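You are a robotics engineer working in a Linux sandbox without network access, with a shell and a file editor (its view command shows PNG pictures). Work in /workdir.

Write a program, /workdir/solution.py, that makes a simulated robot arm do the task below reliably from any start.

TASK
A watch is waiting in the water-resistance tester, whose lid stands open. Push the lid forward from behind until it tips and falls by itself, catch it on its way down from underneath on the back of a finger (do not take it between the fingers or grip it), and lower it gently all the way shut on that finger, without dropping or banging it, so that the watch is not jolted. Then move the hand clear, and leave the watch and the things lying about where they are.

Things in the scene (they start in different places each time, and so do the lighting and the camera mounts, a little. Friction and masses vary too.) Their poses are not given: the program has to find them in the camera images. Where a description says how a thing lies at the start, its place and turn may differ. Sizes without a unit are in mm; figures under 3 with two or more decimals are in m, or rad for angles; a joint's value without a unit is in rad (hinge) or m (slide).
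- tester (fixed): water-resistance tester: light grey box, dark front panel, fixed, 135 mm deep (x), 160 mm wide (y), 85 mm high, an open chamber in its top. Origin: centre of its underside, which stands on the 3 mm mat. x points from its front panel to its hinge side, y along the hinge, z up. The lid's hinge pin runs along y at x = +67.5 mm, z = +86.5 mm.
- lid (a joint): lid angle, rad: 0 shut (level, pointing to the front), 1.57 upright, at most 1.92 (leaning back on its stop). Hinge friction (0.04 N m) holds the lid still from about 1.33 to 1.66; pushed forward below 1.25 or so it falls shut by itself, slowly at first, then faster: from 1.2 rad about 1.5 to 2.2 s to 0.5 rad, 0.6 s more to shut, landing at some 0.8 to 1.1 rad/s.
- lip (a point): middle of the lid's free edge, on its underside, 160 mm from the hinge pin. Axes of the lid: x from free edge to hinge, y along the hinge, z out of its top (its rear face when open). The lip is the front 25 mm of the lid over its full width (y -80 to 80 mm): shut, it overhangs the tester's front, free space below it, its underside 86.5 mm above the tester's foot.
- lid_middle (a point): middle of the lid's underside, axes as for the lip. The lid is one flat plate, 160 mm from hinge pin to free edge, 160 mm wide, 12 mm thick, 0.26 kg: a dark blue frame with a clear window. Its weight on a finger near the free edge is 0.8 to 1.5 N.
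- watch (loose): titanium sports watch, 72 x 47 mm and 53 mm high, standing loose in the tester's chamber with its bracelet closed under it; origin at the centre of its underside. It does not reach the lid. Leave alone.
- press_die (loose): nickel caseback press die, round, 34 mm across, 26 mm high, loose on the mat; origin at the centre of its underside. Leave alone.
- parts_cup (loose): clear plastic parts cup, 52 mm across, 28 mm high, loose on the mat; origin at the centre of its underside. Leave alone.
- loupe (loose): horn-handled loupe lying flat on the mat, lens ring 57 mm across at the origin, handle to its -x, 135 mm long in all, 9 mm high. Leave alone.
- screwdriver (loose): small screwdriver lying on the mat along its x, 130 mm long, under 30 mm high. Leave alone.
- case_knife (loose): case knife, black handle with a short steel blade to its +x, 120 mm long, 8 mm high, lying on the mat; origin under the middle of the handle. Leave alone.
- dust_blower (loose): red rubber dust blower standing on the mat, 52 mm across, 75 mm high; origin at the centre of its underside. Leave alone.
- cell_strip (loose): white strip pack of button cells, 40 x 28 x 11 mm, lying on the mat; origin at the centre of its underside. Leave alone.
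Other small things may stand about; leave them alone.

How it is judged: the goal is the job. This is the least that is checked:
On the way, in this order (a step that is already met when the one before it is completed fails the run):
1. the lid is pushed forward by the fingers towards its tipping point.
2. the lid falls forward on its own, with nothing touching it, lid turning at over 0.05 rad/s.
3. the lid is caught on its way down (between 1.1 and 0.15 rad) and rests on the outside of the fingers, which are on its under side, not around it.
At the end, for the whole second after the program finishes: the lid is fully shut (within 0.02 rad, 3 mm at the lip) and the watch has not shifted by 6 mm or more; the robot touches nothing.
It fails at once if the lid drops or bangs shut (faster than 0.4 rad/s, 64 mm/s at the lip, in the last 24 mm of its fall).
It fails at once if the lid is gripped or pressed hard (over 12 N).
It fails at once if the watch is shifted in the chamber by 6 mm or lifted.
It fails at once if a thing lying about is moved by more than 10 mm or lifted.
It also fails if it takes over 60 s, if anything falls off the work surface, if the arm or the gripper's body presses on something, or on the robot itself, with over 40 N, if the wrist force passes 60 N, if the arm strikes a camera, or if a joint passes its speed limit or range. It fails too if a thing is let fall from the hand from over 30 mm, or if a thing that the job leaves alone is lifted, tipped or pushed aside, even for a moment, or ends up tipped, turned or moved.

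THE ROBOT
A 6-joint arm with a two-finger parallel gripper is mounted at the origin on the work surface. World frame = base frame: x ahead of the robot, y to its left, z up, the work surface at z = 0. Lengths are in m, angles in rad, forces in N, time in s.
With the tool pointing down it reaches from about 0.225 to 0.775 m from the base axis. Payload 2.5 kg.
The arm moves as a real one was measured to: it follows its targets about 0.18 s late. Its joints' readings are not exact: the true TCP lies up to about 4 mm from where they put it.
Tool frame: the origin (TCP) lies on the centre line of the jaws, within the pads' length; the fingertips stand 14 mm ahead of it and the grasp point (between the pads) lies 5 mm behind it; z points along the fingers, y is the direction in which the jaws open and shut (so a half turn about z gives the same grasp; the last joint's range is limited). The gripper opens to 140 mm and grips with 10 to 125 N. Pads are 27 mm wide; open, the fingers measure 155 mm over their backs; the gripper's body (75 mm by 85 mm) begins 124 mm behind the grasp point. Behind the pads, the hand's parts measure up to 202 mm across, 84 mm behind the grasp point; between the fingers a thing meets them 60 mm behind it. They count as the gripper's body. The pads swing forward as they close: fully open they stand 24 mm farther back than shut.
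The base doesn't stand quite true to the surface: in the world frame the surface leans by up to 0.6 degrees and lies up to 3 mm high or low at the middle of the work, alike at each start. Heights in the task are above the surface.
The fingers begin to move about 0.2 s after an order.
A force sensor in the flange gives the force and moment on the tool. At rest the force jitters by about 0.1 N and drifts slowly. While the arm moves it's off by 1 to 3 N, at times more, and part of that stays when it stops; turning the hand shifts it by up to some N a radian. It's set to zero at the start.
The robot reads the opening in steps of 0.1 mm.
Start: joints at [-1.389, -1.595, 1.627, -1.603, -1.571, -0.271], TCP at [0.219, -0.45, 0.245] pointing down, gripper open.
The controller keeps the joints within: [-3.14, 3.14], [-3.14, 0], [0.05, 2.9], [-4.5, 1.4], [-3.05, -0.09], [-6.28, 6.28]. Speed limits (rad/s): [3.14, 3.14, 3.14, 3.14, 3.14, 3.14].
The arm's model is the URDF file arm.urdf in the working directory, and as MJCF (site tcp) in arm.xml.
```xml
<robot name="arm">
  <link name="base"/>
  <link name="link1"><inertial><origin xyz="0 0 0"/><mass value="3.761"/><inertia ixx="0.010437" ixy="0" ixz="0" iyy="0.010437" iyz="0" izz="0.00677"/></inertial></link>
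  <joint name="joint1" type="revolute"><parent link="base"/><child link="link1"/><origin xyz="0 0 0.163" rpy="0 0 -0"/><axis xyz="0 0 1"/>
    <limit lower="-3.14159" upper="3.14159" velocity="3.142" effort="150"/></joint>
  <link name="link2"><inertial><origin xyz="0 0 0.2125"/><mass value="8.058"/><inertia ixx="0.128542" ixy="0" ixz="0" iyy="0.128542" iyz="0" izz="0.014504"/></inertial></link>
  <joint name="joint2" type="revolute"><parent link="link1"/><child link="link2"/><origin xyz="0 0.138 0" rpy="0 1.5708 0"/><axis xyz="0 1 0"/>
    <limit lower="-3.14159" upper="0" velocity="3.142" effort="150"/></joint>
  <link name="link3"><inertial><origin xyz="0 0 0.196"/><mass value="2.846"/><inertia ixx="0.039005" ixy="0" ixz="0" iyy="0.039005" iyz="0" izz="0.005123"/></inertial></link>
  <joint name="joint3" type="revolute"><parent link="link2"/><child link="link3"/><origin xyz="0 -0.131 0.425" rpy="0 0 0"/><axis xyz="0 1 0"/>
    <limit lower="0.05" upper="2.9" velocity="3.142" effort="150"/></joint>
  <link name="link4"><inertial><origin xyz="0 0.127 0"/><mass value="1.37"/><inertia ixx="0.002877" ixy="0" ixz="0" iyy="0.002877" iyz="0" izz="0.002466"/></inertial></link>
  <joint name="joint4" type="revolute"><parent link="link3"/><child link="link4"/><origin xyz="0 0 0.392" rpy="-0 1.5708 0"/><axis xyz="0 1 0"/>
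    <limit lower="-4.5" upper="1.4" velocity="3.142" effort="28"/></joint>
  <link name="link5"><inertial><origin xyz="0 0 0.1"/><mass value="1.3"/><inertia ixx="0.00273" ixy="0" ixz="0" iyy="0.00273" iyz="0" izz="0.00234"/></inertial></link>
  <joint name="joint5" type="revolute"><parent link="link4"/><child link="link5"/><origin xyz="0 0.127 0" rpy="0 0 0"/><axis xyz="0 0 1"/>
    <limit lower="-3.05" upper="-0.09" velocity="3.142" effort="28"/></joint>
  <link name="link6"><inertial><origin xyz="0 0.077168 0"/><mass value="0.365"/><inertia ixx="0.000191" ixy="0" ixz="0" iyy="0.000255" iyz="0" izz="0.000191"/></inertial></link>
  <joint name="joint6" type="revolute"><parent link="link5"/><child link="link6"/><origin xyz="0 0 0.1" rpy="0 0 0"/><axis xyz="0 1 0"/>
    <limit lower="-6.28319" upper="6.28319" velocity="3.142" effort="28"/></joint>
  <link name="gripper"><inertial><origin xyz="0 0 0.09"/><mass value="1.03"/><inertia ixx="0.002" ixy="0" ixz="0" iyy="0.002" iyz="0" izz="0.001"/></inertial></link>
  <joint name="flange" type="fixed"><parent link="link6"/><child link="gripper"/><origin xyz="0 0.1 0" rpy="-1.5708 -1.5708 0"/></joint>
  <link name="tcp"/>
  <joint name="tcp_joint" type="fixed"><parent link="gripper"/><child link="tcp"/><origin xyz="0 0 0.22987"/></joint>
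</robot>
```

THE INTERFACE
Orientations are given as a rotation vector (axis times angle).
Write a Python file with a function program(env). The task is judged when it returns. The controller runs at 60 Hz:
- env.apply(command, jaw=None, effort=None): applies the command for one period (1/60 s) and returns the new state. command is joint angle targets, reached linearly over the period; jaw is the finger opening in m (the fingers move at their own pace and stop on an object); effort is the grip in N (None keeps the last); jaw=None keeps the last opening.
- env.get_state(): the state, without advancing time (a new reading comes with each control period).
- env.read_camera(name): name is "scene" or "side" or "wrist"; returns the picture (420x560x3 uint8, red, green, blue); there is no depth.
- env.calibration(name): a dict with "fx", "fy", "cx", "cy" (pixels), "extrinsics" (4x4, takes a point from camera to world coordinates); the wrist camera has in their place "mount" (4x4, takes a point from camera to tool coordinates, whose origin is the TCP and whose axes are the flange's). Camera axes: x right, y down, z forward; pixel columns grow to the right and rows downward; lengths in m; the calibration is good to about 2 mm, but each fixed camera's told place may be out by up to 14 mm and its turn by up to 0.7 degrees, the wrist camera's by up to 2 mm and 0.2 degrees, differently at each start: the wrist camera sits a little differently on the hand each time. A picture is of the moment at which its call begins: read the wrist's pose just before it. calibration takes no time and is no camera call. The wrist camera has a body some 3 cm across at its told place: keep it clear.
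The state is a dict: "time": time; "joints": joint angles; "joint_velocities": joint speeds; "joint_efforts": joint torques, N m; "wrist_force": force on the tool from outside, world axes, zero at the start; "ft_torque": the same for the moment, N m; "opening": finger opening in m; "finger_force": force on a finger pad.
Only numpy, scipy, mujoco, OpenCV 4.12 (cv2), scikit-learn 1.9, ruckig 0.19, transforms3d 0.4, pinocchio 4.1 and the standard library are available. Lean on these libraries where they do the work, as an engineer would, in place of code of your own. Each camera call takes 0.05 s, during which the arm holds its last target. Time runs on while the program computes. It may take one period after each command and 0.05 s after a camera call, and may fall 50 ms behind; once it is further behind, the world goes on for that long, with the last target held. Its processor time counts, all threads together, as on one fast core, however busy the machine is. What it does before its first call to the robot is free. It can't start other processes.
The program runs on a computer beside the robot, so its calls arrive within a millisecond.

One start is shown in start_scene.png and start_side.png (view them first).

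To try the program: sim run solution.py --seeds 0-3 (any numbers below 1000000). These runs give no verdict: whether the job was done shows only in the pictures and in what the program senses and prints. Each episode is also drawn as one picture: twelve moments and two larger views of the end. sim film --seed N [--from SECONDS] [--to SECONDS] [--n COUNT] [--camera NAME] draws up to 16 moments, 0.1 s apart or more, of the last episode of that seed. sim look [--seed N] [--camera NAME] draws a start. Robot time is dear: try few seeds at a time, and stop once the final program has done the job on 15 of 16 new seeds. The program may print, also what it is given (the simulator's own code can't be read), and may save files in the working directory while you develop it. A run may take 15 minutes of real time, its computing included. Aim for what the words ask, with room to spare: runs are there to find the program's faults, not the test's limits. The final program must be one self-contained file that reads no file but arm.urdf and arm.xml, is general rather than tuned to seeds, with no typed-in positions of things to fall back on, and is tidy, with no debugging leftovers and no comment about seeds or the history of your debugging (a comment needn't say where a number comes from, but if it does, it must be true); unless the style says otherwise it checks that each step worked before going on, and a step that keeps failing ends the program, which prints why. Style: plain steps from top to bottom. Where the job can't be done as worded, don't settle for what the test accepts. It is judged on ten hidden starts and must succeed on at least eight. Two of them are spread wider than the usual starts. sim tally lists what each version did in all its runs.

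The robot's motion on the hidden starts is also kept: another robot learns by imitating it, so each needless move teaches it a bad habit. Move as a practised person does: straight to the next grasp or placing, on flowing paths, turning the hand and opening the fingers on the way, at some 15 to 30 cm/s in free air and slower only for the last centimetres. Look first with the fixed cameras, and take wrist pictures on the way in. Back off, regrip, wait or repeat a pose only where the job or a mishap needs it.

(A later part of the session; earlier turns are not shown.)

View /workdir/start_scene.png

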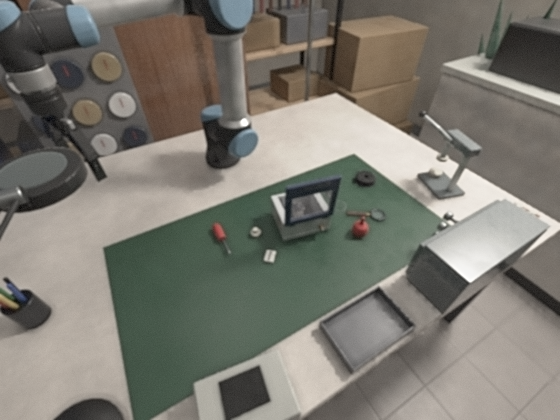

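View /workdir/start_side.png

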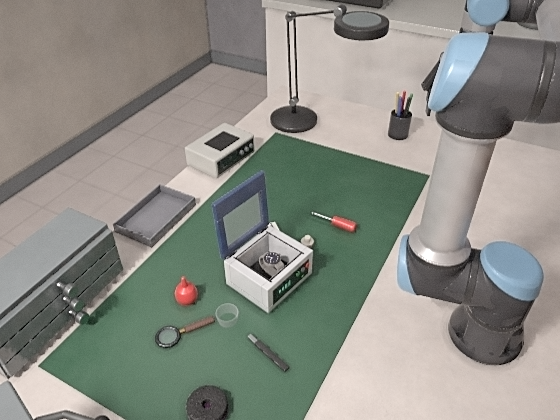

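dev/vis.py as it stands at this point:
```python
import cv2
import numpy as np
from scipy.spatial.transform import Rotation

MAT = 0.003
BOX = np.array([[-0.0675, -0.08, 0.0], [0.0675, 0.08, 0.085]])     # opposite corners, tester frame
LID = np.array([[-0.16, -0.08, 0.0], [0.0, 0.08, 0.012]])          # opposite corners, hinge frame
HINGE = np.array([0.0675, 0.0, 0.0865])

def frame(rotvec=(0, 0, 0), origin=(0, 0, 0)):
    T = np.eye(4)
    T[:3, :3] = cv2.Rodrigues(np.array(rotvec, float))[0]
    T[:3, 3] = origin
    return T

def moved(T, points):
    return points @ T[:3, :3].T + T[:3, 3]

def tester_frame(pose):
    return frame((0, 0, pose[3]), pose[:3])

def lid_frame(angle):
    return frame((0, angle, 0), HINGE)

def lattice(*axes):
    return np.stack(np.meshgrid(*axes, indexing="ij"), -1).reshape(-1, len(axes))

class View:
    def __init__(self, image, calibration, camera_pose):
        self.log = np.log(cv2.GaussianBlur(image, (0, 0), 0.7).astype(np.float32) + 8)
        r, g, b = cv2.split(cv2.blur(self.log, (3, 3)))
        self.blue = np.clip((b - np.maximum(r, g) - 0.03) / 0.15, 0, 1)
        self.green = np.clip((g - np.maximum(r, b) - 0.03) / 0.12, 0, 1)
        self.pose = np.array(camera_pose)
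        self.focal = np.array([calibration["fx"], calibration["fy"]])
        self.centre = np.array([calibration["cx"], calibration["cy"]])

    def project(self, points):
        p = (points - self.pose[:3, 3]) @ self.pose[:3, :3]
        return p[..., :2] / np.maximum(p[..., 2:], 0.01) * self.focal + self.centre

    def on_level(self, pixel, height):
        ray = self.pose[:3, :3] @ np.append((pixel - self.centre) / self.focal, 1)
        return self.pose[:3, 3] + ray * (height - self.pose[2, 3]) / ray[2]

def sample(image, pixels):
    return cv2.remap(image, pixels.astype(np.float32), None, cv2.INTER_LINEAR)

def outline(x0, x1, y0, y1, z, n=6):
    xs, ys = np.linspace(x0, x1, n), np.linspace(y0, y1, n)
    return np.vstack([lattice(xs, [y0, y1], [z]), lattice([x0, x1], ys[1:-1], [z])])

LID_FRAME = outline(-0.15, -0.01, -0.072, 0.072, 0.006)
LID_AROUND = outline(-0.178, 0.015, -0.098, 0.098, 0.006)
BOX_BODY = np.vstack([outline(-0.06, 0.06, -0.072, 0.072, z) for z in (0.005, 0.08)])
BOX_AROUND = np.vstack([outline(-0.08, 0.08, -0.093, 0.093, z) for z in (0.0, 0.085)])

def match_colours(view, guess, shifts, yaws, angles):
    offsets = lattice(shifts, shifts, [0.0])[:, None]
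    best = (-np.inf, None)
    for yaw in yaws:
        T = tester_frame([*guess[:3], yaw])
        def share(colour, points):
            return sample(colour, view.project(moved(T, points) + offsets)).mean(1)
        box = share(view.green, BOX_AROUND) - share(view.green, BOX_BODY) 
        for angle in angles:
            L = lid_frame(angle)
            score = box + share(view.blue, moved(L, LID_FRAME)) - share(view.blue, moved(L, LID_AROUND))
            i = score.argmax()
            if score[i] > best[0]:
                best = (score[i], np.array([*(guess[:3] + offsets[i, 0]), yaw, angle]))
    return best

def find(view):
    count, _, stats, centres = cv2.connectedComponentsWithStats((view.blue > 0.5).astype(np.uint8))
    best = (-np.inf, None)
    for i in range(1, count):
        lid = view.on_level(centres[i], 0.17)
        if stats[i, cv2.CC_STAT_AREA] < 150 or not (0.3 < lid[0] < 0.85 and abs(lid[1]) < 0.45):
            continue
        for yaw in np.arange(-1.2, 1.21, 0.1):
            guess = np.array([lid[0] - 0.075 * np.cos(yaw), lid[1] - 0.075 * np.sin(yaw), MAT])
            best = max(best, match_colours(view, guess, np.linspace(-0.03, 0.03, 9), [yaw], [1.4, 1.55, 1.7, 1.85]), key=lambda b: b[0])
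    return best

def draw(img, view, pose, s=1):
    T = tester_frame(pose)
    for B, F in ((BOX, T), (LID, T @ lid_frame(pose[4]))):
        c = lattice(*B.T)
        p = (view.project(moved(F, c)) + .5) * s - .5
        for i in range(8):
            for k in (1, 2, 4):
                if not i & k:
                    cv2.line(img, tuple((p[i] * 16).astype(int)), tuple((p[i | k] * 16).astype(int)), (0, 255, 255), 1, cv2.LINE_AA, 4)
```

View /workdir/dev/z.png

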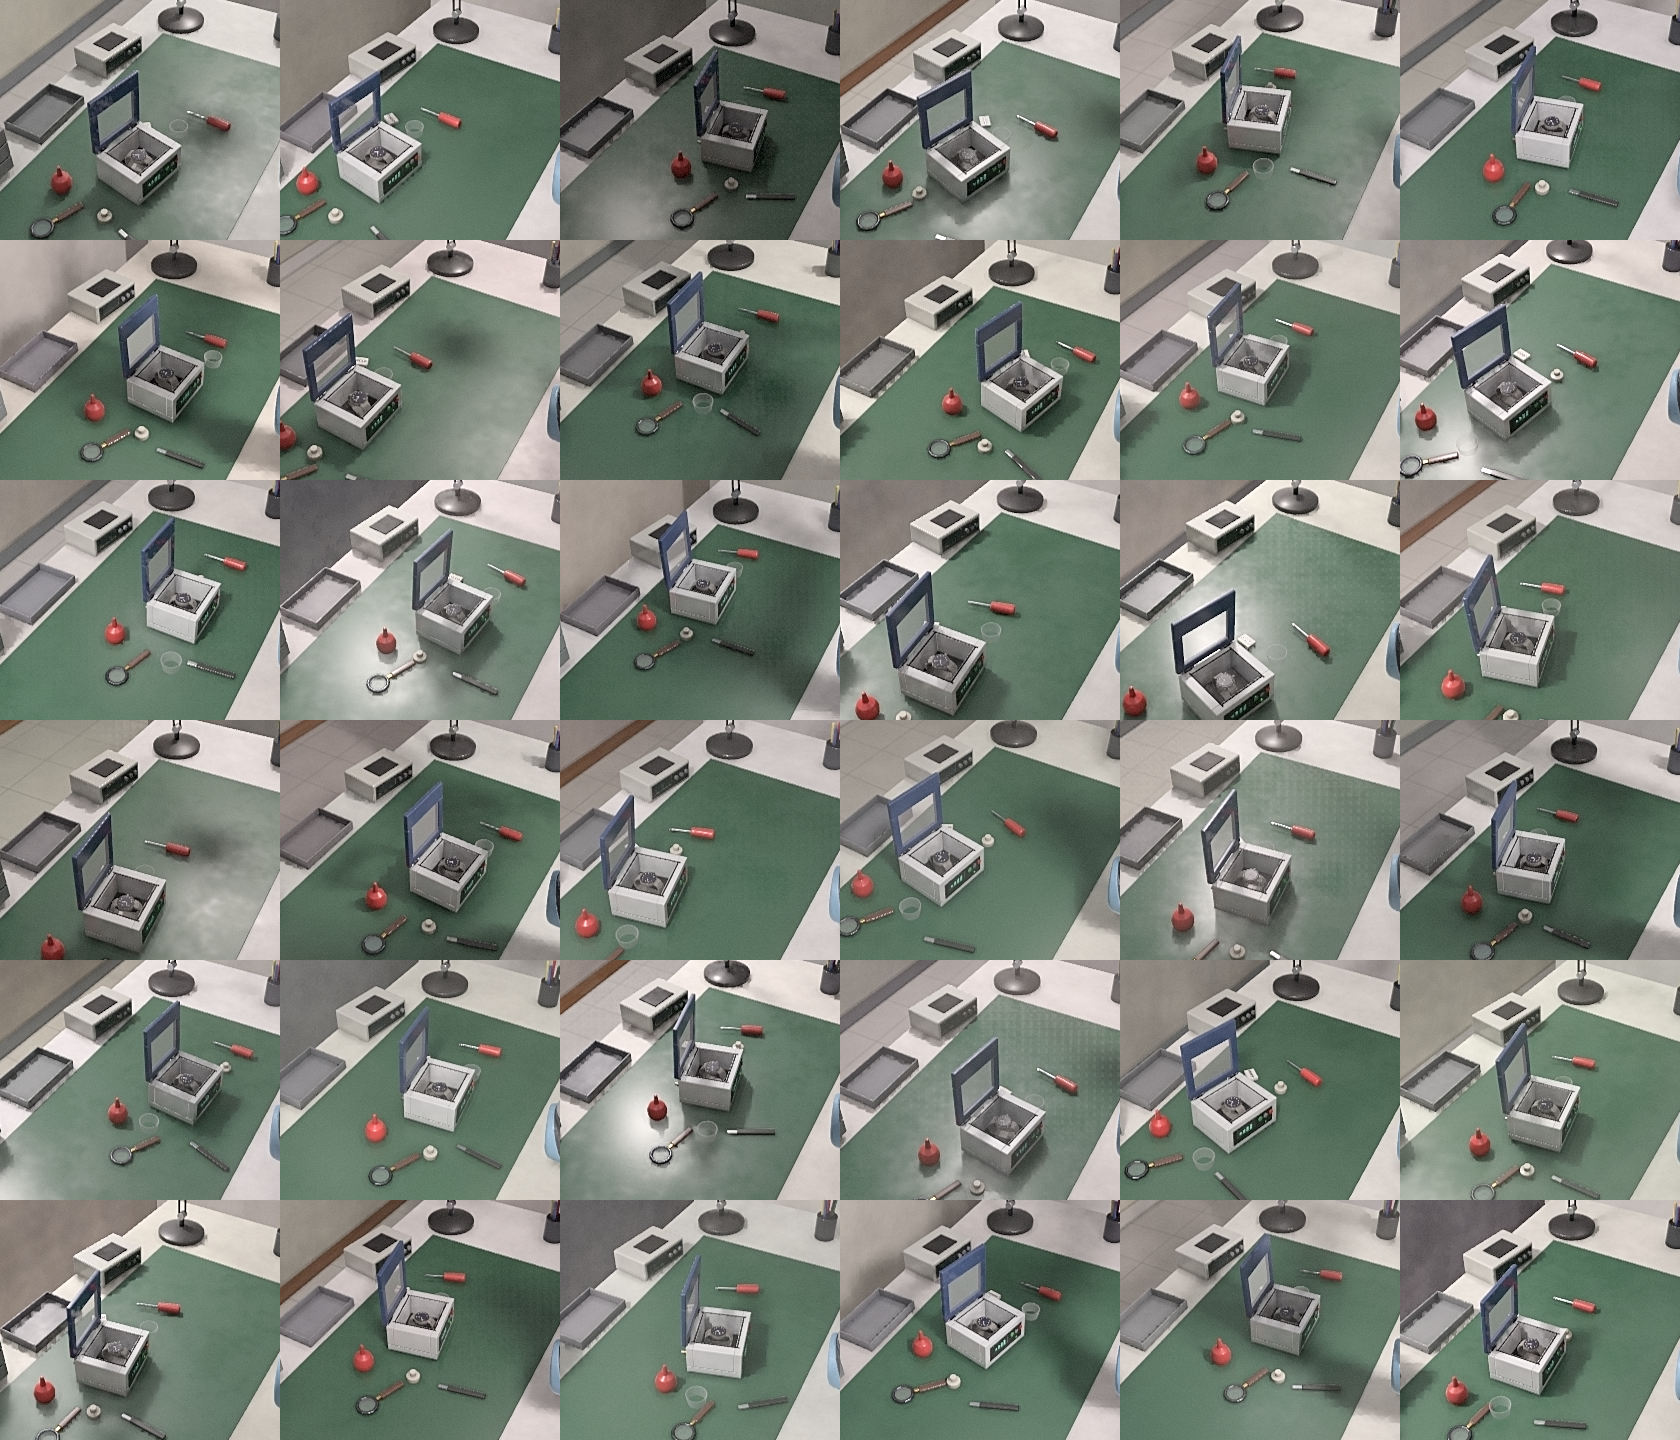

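```bash
cd /workdir; cat > dev/armc.py <<'E'
import mujoco
from scipy.interpolate import CubicSpline
DT=1/60
class Arm:
    def __init__(self, env):
        self.env = env
        self.model = mujoco.MjModel.from_xml_path("arm.xml")
        self.data = mujoco.MjData(self.model)
    def fk(self,q):
        self.data.qpos[:]=q; mujoco.mj_kinematics(self.model,self.data)
        T=np.eye(4);T[:3,:3]=self.data.site_xmat[0].reshape(3,3);T[:3,3]=self.data.site_xpos[0];return T
    def ik(self,T,q):
        q=np.array(q);J=np.zeros((6,6))
        for i in range(60):
            now=self.fk(q);e=np.r_[T[:3,3]-now[:3,3],cv2.Rodrigues(T[:3,:3]@now[:3,:3].T)[0][:,0]]
            if np.abs(e).max()<1e-5:return q
            mujoco.mj_comPos(self.model,self.data);mujoco.mj_jacSite(self.model,self.data,J[:3],J[3:],0)
            dq=np.linalg.solve(J.T@J+1e-5*np.eye(6),J.T@e);q+=dq*min(1,.3/np.abs(dq).max())
        raise RuntimeError('ik')
def hand(angle,tilt,p):
    r=np.array([-np.cos(angle),0,np.sin(angle)]);z=np.array([0,-np.cos(tilt),-np.sin(tilt)]);y=np.cross(r,z);y/=np.linalg.norm(y)
    T=np.eye(4);T[:3,:3]=np.c_[np.cross(y,z),y,z];T[:3,3]=p;return T
E
cat dev/vis.py dev/armc.py > dev/survey.py; cat >> dev/survey.py <<'E'
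import pickle
def program(env):
    np.set_printoptions(precision=3,suppress=True)
    arm=Arm(env);cal=env.calibration('side');I=env.read_camera('side');v=View(I,cal,cal['extrinsics']);sc,p=find(v);print(sc,p)
    T=tester_frame(p);q=env.get_state()['joints'];log=[];pics=[('side',I,cal,None)]
    def pic(n='wrist'):
        s=env.get_state();pics.append((n,env.read_camera(n),env.calibration(n),s))
    pic('scene')
    def go(keys,shots=()):
        nonlocal q
        Q=[q];t=[0]
        for dt,H in keys: Q.append(arm.ik(T@H,Q[-1]));t.append(t[-1]+dt)
        print(Q[-1])
        S=CubicSpline(t,Q,bc_type='clamped');shots=list(shots)
        for tt in np.arange(DT,t[-1]+.6,DT):
            c=S(min(tt,t[-1]));s=env.apply(c,jaw=0.0,effort=20);log.append((c,s))
            if shots and tt>shots[0]: shots.pop(0);pic()
        q=Q[-1];pic()
    go([(2.0,hand(.6,1.35,[-.05,-.05,.34])),(1.4,hand(1.6,.95,[.11,.11,.29]))],(2.0,2.5,3.0))
    pic('scene');pic('side')
    go([(1.6,hand(.75,.7,[-.07,.10,.23]))])
    go([(1.6,hand(0,.52,[-.11,.10,.11]))])
    pic('scene');pic('side')
    pickle.dump((p,pics,log),open('/workdir/dev/survey.pkl','wb'))
E
sim run dev/survey.py --seeds 0
```

```text
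seed 0: ran (10.28 s)
  peaks (forces smoothed over 0.04 s; joint_speed as a share of its limit): {'wrist_N': 1.36, 'joint_speed': 0.38}
  printed:
    1.3221273 [ 0.558 -0.096  0.003 -0.2    1.7  ]
    [ 0.06  -0.938  0.749 -1.2   -2.168 -1.305]
    [ 0.221 -1.262  1.464 -1.321 -2.343 -0.011]
    [ 0.302 -1.126  1.678 -1.424 -2.435  0.835]
seed 0 drawn, picture: /workdir/pics/film_3_0.png
1 run
```

View /workdir/pics/film_3_0.png

```bash
cd /workdir; cat > dev/t2.py <<'E'
import sys,pickle;sys.path.insert(0,'dev')
exec(open('dev/vis.py').read());exec(open('dev/armc.py').read())
np.set_printoptions(precision=4,suppress=True,linewidth=150)
p,pics,log=pickle.load(open('dev/survey.pkl','rb'));arm=Arm(None);o=[]
for n,I,cal,s in pics[2:]:
    C=arm.fk(s['joints'])@cal['mount'] if n=='wrist' else cal['extrinsics']
    v=View(I,cal,C);J=I[:,:,::-1].copy();draw(J,v,p);o.append(J)
o+=[0*o[0]]*2
cv2.imwrite('dev/z.png',np.vstack([np.hstack(o[i*3:i*3+3]) for i in range(4)]))
t=np.array([s['time'] for c,s in log]);C=np.array([c for c,s in log]);Q=np.array([s['joints'] for c,s in log])
for lag in (.12,.14,.16,.18,.2):
    print(lag,np.abs(Q-np.array([np.interp(t-lag,t,C[:,j]) for j in range(6)]).T).max(0))
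print(Q[-1]-C[-1]); 
for i in range(110,200,2): print(round(t[i],3),log[i][1]['joint_velocities'],log[i][1]['wrist_force'],log[i][1]['opening'])
E
python3 dev/t2.py
```

View /workdir/dev/z.png

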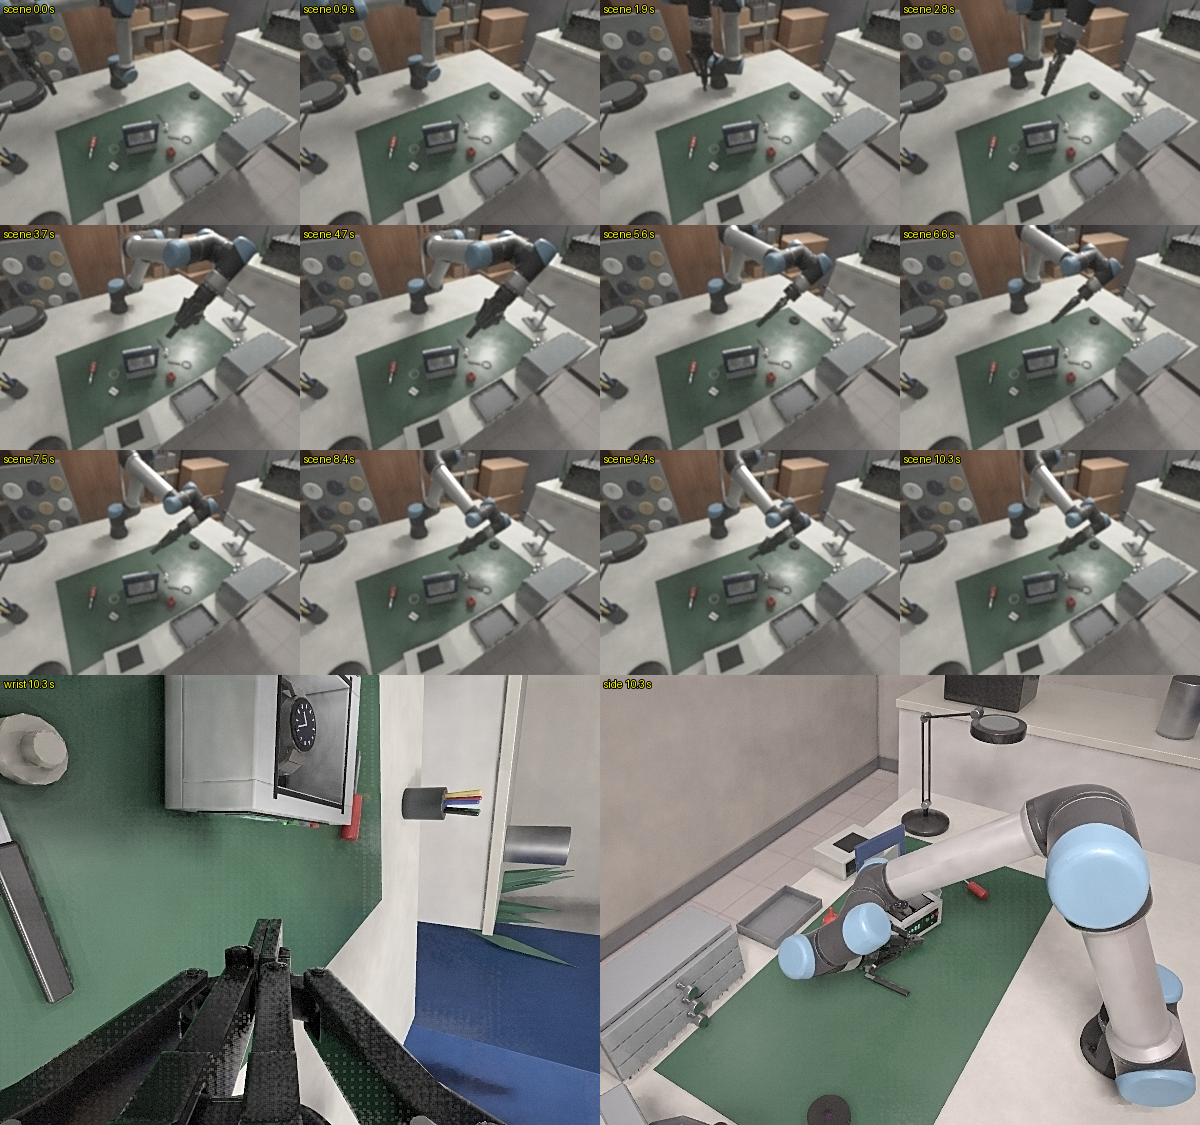

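```text
0.12 [0.0364 0.0331 0.034  0.013  0.0218 0.0583]
0.14 [0.0271 0.0244 0.0252 0.0096 0.0162 0.0401]
0.16 [0.0178 0.0157 0.0164 0.0063 0.0105 0.0259]
0.18 [0.012  0.0128 0.0128 0.0051 0.0083 0.021 ]
0.2 [0.0224 0.023  0.0227 0.0088 0.0143 0.0406]
[-0.     -0.     -0.      0.      0.     -0.0001]
1.95 [ 0.6615  0.1973 -0.3197  0.1571 -0.2234 -0.3069] [-3.0781 -0.2997 -1.3384] 0.0
1.983 [ 0.654   0.2183 -0.3306  0.1637 -0.228  -0.3341] [-4.2134 -1.245  -1.0791] 0.0
2.017 [ 0.6526  0.2372 -0.345   0.1668 -0.2374 -0.367 ] [-4.9477 -0.8272 -0.5593] 0.0
2.05 [ 0.6459  0.256  -0.3609  0.1697 -0.2485 -0.396 ] [-3.7461 -1.2861 -0.8075] 0.0
2.083 [ 0.6391  0.2745 -0.375   0.1748 -0.2575 -0.4311] [-5.306  -1.4023 -0.7383] 0.0
2.117 [ 0.6292  0.296  -0.3927  0.1792 -0.2688 -0.4622] [-5.9924 -1.4575 -0.2055] 0.0
2.2 [ 0.5096  0.2806 -0.3462  0.1509 -0.2268 -0.4286] [-5.512  -0.0354 -0.5067] 0.0
2.233 [ 0.4458  0.2538 -0.3124  0.1399 -0.2126 -0.3987] [-5.956  -0.9645 -0.6731] 0.0
2.267 [ 0.4449  0.2752 -0.3325  0.1445 -0.2253 -0.4398] [-6.7165 -1.965  -0.1307] 0.0
2.3 [ 0.4649  0.3091 -0.3643  0.1571 -0.2461 -0.4991] [-6.6713 -1.4197 -0.3689] 0.0
2.333 [ 0.4866  0.3503 -0.4058  0.1689 -0.2643 -0.5584] [-6.0437 -1.5182 -0.9762] 0.0
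2.367 [ 0.5     0.3827 -0.4341  0.1829 -0.2861 -0.6088] [-7.2838 -2.819  -1.3057] 0.0
2.4 [ 0.5115  0.412  -0.4607  0.1883 -0.3005 -0.6568] [-6.5936 -2.5621 -1.1754] 0.0
2.433 [ 0.5173  0.4422 -0.4841  0.1951 -0.3156 -0.6999] [-6.5708 -2.7332 -0.747 ] 0.0
2.467 [ 0.5134  0.4646 -0.5057  0.2022 -0.3243 -0.7349] [-6.5597 -2.7517 -0.2836] 0.0
2.5 [ 0.5128  0.4841 -0.5182  0.2061 -0.3338 -0.7643] [-7.0908 -3.413  -0.6337] 0.0
2.533 [ 0.5048  0.5025 -0.5327  0.2073 -0.3412 -0.796 ] [-8.921  -3.6616  0.3835] 0.0
2.567 [ 0.5     0.517  -0.5442  0.2121 -0.3484 -0.8181] [-6.4932 -3.9678  0.3305] 0.0
2.6 [ 0.4892  0.5296 -0.552   0.2139 -0.3527 -0.8358] [-7.3208 -4.5844 -0.3793] 0.0
2.633 [ 0.4771  0.5384 -0.5555  0.2148 -0.3553 -0.8573] [-6.8216 -4.3753  0.0863] 0.0
2.667 [ 0.4676  0.5463 -0.5628  0.2152 -0.3576 -0.8714] [-7.2055 -4.0767 -0.157 ] 0.0
2.75 [ 0.372   0.4659 -0.4655  0.1759 -0.2883 -0.7254] [-5.4845 -3.2494 -0.6061] 0.0
2.783 [ 0.325   0.411  -0.4157  0.1565 -0.2651 -0.6507] [-5.7687 -4.6692 -1.4224] 0.0
2.817 [ 0.3137  0.4179 -0.424   0.1622 -0.2727 -0.6736] [-7.0718 -5.463   0.6207] 0.0
2.85 [ 0.3236  0.4418 -0.4476  0.168  -0.2842 -0.7184] [-7.4888 -6.8324  0.9703] 0.0
2.883 [ 0.3329  0.4706 -0.4732  0.1763 -0.2983 -0.7616] [-7.1164 -6.6445  1.005 ] 0.0
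2.917 [ 0.3396  0.4933 -0.4955  0.1829 -0.3085 -0.7948] [-6.5644 -5.7075  0.6355] 0.0
2.95 [ 0.3389  0.5136 -0.5027  0.1866 -0.3182 -0.8205] [-6.9076 -6.1591  1.69  ] 0.0
2.983 [ 0.3396  0.5248 -0.5139  0.1875 -0.3178 -0.8332] [-7.2697 -6.9682  1.2458] 0.0
3.017 [ 0.3351  0.5269 -0.513   0.1898 -0.3193 -0.8384] [-7.4496 -8.1659  1.8944] 0.0
3.05 [ 0.3274  0.5245 -0.5106  0.1851 -0.3208 -0.8372] [-6.2275 -7.5771  1.4772] 0.0
3.083 [ 0.3156  0.5231 -0.5047  0.1821 -0.3132 -0.8325] [-6.2497 -6.1358  1.6086] 0.0
3.117 [ 0.3026  0.5128 -0.4969  0.1822 -0.3115 -0.8208] [-6.2051 -7.1361  0.9072] 0.0
3.15 [ 0.2901  0.5054 -0.4848  0.1774 -0.2975 -0.8048] [-6.209  -7.1186  0.7401] 0.0
3.183 [ 0.2791  0.4897 -0.472   0.1695 -0.2936 -0.7876] [-6.6086 -8.0015  1.1834] 0.0
3.217 [ 0.264   0.476  -0.4556  0.1658 -0.2872 -0.7615] [-6.4247 -8.1257  2.5302] 0.0
3.3 [ 0.1995  0.3766 -0.3472  0.1238 -0.2145 -0.5814] [-5.3457 -7.2612  0.531 ] 0.0
3.333 [ 0.1638  0.3165 -0.3044  0.1098 -0.1893 -0.5038] [-5.618  -7.8321  1.1561] 0.0
3.367 [ 0.1586  0.3058 -0.2922  0.1052 -0.1843 -0.4938] [-6.4609 -9.432   1.9898] 0.0
3.4 [ 0.1552  0.3034 -0.2932  0.1047 -0.1857 -0.4969] [-6.8293 -8.4625  2.6538] 0.0
3.433 [ 0.1497  0.3029 -0.29    0.1043 -0.1812 -0.4943] [-6.3721 -8.3316  2.4389] 0.0
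3.467 [ 0.1488  0.2993 -0.2841  0.098  -0.1758 -0.4827] [-6.5185 -7.6422  2.5108] 0.0
3.5 [ 0.14    0.2881 -0.2733  0.0951 -0.1663 -0.4629] [-5.4174 -7.7052  1.9245] 0.0
3.533 [ 0.1277  0.2734 -0.2538  0.0905 -0.1585 -0.435 ] [-5.1615 -7.8104  1.3827] 0.0
3.567 [ 0.1169  0.2484 -0.233   0.0843 -0.145  -0.3983] [-5.5755 -9.2451  2.291 ] 0.0
```

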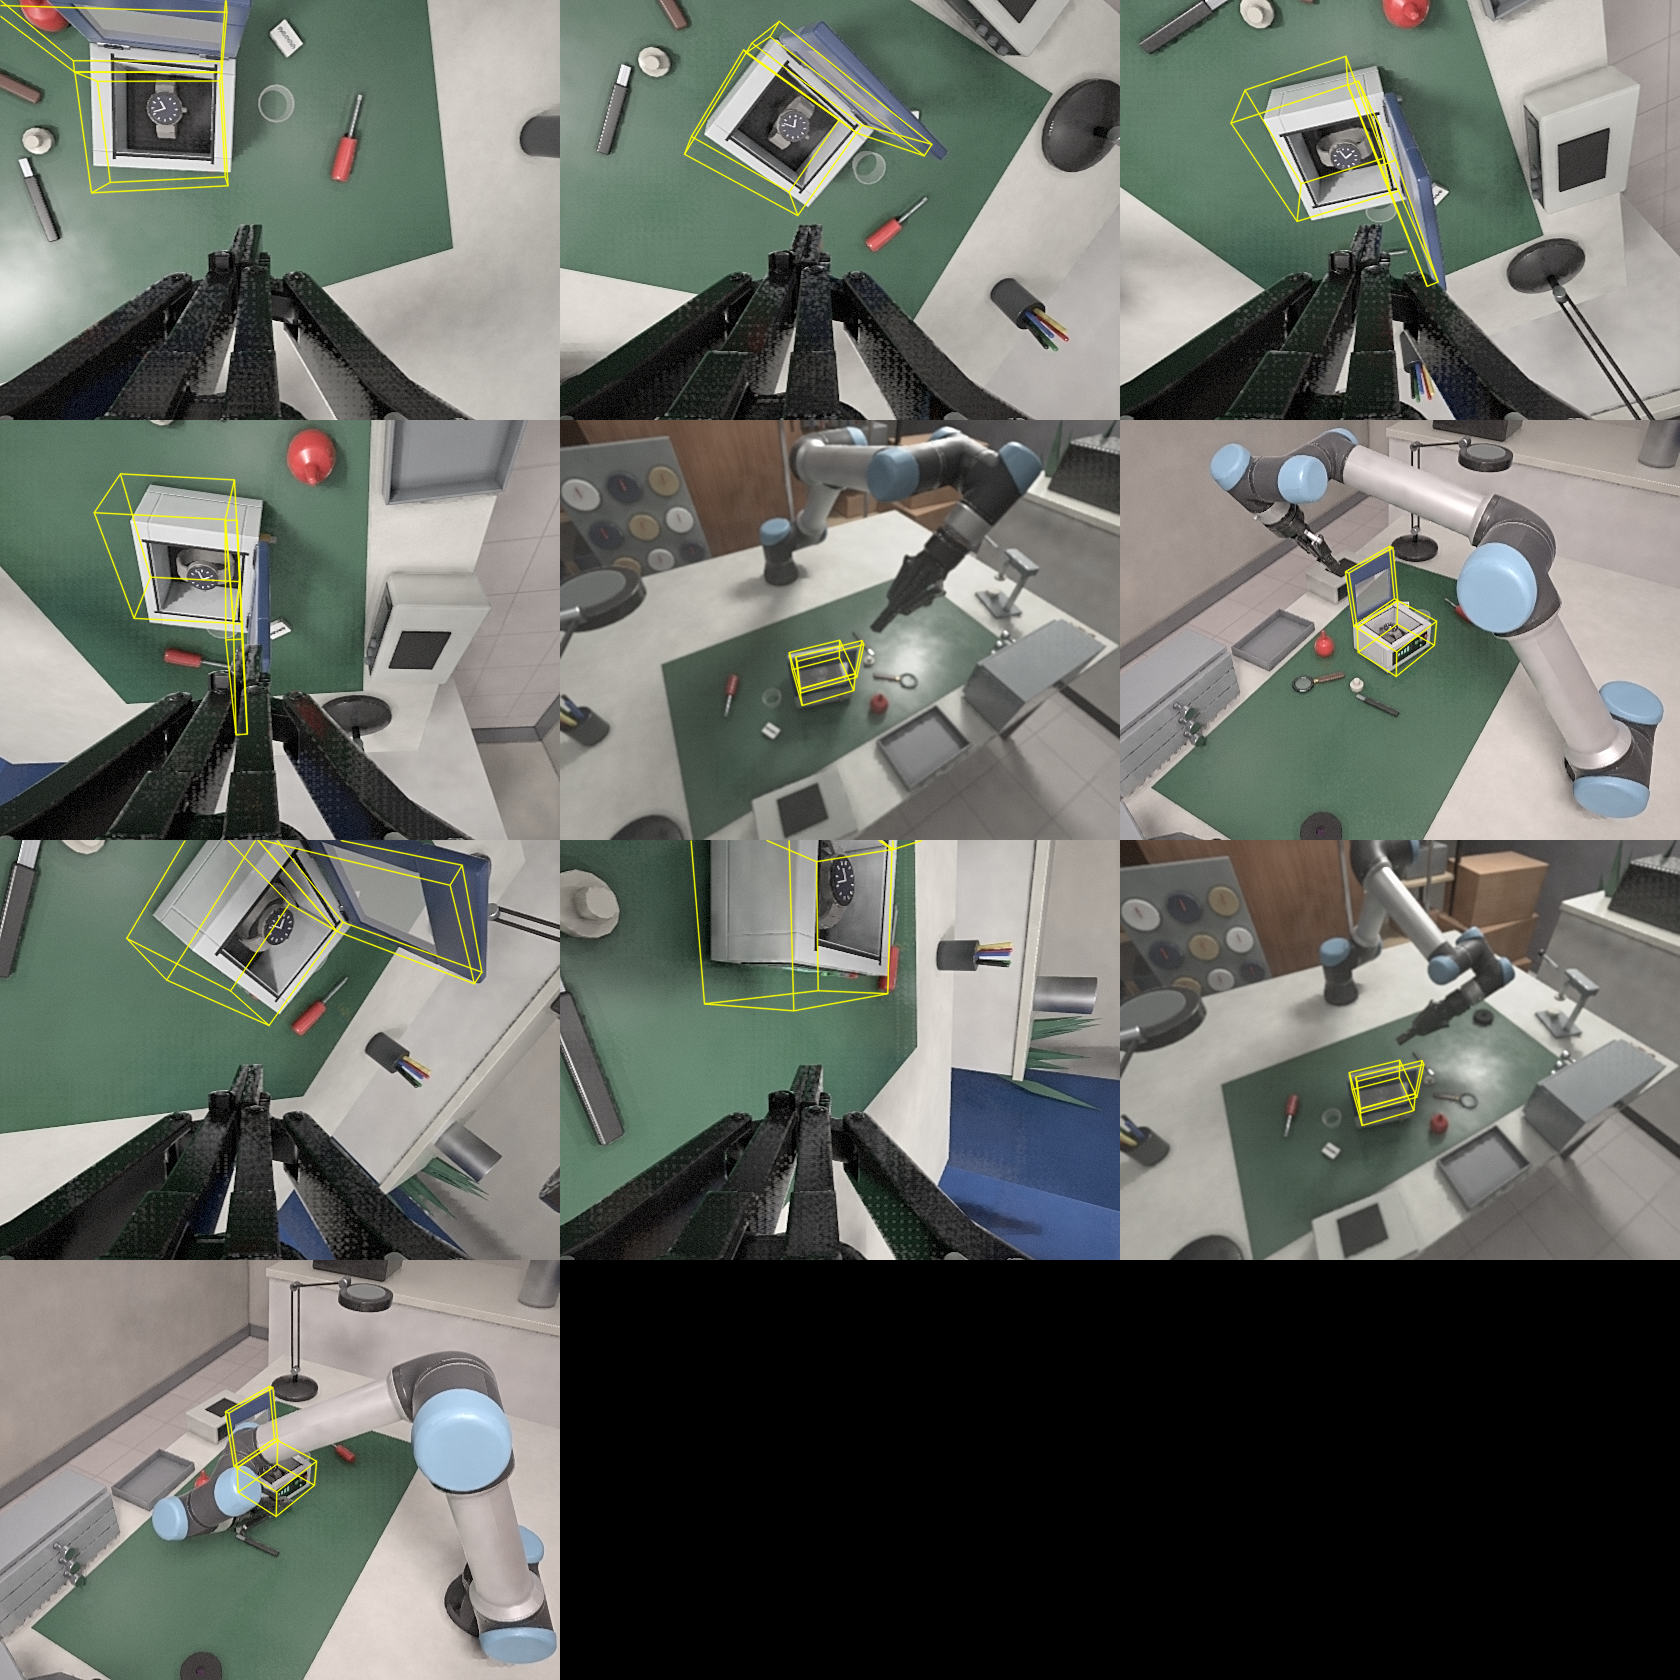

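```bash
cd /workdir; cat > dev/edge.py <<'E'
def box_edges(box):
    corners = lattice(*box.T)
    return [(corners[i], corners[i | k]) for i in range(8) for k in (1, 2, 4) if not i & k]

def edge_pieces(edges, length=0.03):
    pieces = []
    for a, b in edges:
        n = max(1, round(np.linalg.norm(b - a) / length))
        pieces += list(np.linspace(a, b, 5 * n + 2)[1:-1].reshape(n, 5, 3))
    return np.array(pieces)

BOX_EDGES = edge_pieces(box_edges(BOX))
LID_EDGES = edge_pieces(box_edges(LID))

def model_points(pose):
    T = tester_frame(pose)
    return np.vstack([moved(T, BOX_EDGES), moved(T @ lid_frame(pose[4]), LID_EDGES)])

def hidden_by(box, T, eye, points):
    inverse = np.linalg.inv(T)
    eye, points = moved(inverse, eye), moved(inverse, points)
    ray = points - eye + 1e-12
    a, b = (box[0] + 2e-4 - eye) / ray, (box[1] - 2e-4 - eye) / ray
    enter, leave = np.minimum(a, b).max(-1), np.maximum(a, b).min(-1)
    return (enter < leave) & (enter < 1)

def edge_evidence(view, pose, reach):
    T, eye = tester_frame(pose), view.pose[:3, 3]
    points = model_points(pose)
    pixels = view.project(points)
    hidden = hidden_by(BOX, T, eye, points) | hidden_by(LID, T @ lid_frame(pose[4]), eye, points)
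    hidden |= sample(view.clear, pixels) < 1
    seen = ~hidden.any(1)
    pixels = pixels[seen]
    along = pixels[:, -1] - pixels[:, 0]
    normal = along[:, ::-1] * [1, -1] / np.linalg.norm(along, axis=1, keepdims=True)
    steps = np.arange(-reach - 1, reach + 2.0)
    grid = pixels[:, :, None] + steps[:, None] * normal[:, None, None]
    profile = cv2.remap(view.log, grid.reshape(-1, len(steps), 2).astype(np.float32), None, cv2.INTER_LINEAR, borderMode=cv2.BORDER_REPLICATE).reshape(len(pixels), 5, -1, 3).mean(1)
    change = profile[:, 2:] - profile[:, :-2]
    grey = change.mean(-1, keepdims=True)
    contrast = np.hypot(grey[..., 0], 2.5 * np.linalg.norm(change - grey, axis=-1))
    strength = contrast / (contrast + 0.25)
    slope = np.stack([((view.project(model_points(pose + 1e-4 * e)[seen, 2]) - pixels[:, 2]) * normal).sum(1) / 1e-4 for e in np.eye(5)], 1)
    return strength, slope

def search_edges(view, pose, spread, reach):
    strength, slope = edge_evidence(view, pose, reach)
    rng = np.random.default_rng(0)
    best = np.zeros((1, 5))
    for scale in (1, 0.5, 0.25, 0.12):
        blur = cv2.GaussianBlur(strength, (0, 1), max(0.7, reach * scale / 8))
        tries = best[rng.integers(len(best), size=800)] + rng.normal(size=(800, 5)) * spread * scale
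        score = sample(blur, np.dstack(np.broadcast_arrays(tries @ slope.T + reach, np.arange(len(slope))))).mean(1)
        best = tries[np.argsort(-score)[:12]]
    return pose + best[0]

def snap_edges(view, pose, spread, reach=4):
    start = pose
    for width in (2.5, 1.5, 1.5):
        strength, slope = edge_evidence(view, pose, reach)
        steps = np.arange(-reach, reach + 1)
        rows = np.arange(len(slope))
        before, middle, after = strength[:, :-2], strength[:, 1:-1], strength[:, 2:]
        merit = middle * (middle >= np.maximum(before, after)) * np.exp(-0.5 * (steps[1:-1] / width) ** 2)
        i = merit.argmax(1)
        a, b, c, weight = before[rows, i], middle[rows, i], after[rows, i], merit[rows, i]
        miss = steps[i + 1] + np.clip(0.5 * (a - c) / np.minimum(a + c - 2 * b, -1e-6), -0.5, 0.5)
        step = np.zeros(5)
        for _ in range(4):
            w = weight / (1 + (miss - slope @ step) ** 2)
            step = np.linalg.solve(slope.T * w @ slope + np.diag(spread ** -2.0), slope.T @ (w * miss) + (start - pose) / spread ** 2)
        pose = pose + step
    return pose, np.mean((weight > 0.15) & (np.abs(miss) < 1.2)), weight.mean()
E
sed -i 's/        self.pose = np.array(camera_pose)/        self.clear = np.ones(image.shape[:2], np.float32)\n&/' dev/vis.py
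cat > dev/t3.py <<'E'
import sys,pickle,time
for f in ('vis','armc','edge'): exec(open(f'dev/{f}.py').read())
np.set_printoptions(precision=4,suppress=True,linewidth=150)
p,pics,log=pickle.load(open('dev/survey.pkl','rb'));arm=Arm(None);o=[];rect=[]
for n,I,cal,s in pics[:6]+pics[8:10]:
    C=arm.fk(s['joints'])@cal['mount'] if n=='wrist' else cal['extrinsics']
    t=time.time();v=View(I,cal,C)
    if n=='wrist': cv2.fillPoly(v.clear,[np.array([(0,370),(170,265),(205,245),(232,218),(268,218),(300,265),(490,420),(0,420)])],0)
    t1=time.time()
    a=search_edges(v,p,np.array([.015,.015,.002,.08,.08]),40 if n=='wrist' else 14)
    a=search_edges(v,a,np.array([.004,.004,.002,.02,.03]),12 if n=='wrist' else 6)
    b,g,w=snap_edges(v,a,np.array([.01,.01,.004,.05,.1]))
    print(n,a,b,g,w,t1-t,time.time()-t1)
    J=cv2.resize(I[:,:,::-1],None,fx=2,fy=2,interpolation=cv2.INTER_CUBIC);draw(J,v,b,2);c=np.clip(v.project(b[:3]+[.02,0,.1])*2,250,[870,590]).astype(int);o.append(J[c[1]-250:c[1]+250,c[0]-250:c[0]+250])
    if n=='wrist':
        G=lattice(np.arange(-.1,.1,.0005),np.arange(-.1,.1,.0005),[.085]);rect.append(sample(I[:,:,::-1].copy(),v.project(moved(tester_frame(b),G)).reshape(400,400,2)))
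o+=[0*o[0]]
cv2.imwrite('dev/z.png',np.vstack([np.hstack(o[i*3:i*3+3]) for i in range(3)]))
cv2.imwrite('dev/z2.png',np.vstack([np.hstack(rect[i*3:i*3+3]) for i in range(2)]))
E
python3 dev/t3.py
```

View /workdir/dev/z.png

View /workdir/dev/z2.png

```text
side [ 0.5781 -0.1046 -0.0101 -0.2986  1.636 ] [ 0.5789 -0.1079 -0.0125 -0.3037  1.6695] 0.7361111111111112 0.4821634036878174 0.014882564544677734 0.017330408096313477
scene [ 0.5703 -0.113   0.0062 -0.2668  1.5849] [ 0.5715 -0.1129  0.0067 -0.2676  1.5794] 0.9285714285714286 0.45298435050876995 0.011525630950927734 0.015169620513916016
wrist [ 0.5778 -0.1119  0.0007 -0.3003  1.6578] [ 0.578  -0.112   0.0005 -0.2977  1.6539] 1.0 0.6403823772403393 0.007849931716918945 0.014049291610717773
wrist [ 0.5776 -0.114  -0.0009 -0.2938  1.6328] [ 0.5778 -0.1139 -0.0002 -0.2984  1.6317] 0.84375 0.49607575316752756 0.004888772964477539 0.016580820083618164
wrist [ 0.5792 -0.1152  0.0014 -0.3051  1.6332] [ 0.5799 -0.1142  0.0026 -0.302   1.6292] 0.864406779661017 0.5381835974942646 0.005082368850708008 0.0161895751953125
wrist [ 0.5821 -0.1132  0.0052 -0.3012  1.6251] [ 0.5819 -0.1137  0.0044 -0.2989  1.6309] 0.8679245283018868 0.5344342247946887 0.005012035369873047 0.01471090316772461
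wrist [ 0.5782 -0.1192 -0.0011 -0.2818  1.6357] [ 0.5786 -0.1189 -0.0009 -0.2789  1.633 ] 0.7959183673469388 0.50376939054213 0.005115509033203125 0.015613079071044922
wrist [ 0.5767 -0.1192 -0.0019 -0.2916  1.723 ] [ 0.5764 -0.1195 -0.002  -0.2964  1.723 ] 0.6153846153846154 0.5484581461105354 0.004959583282470703 0.012398958206176758
```

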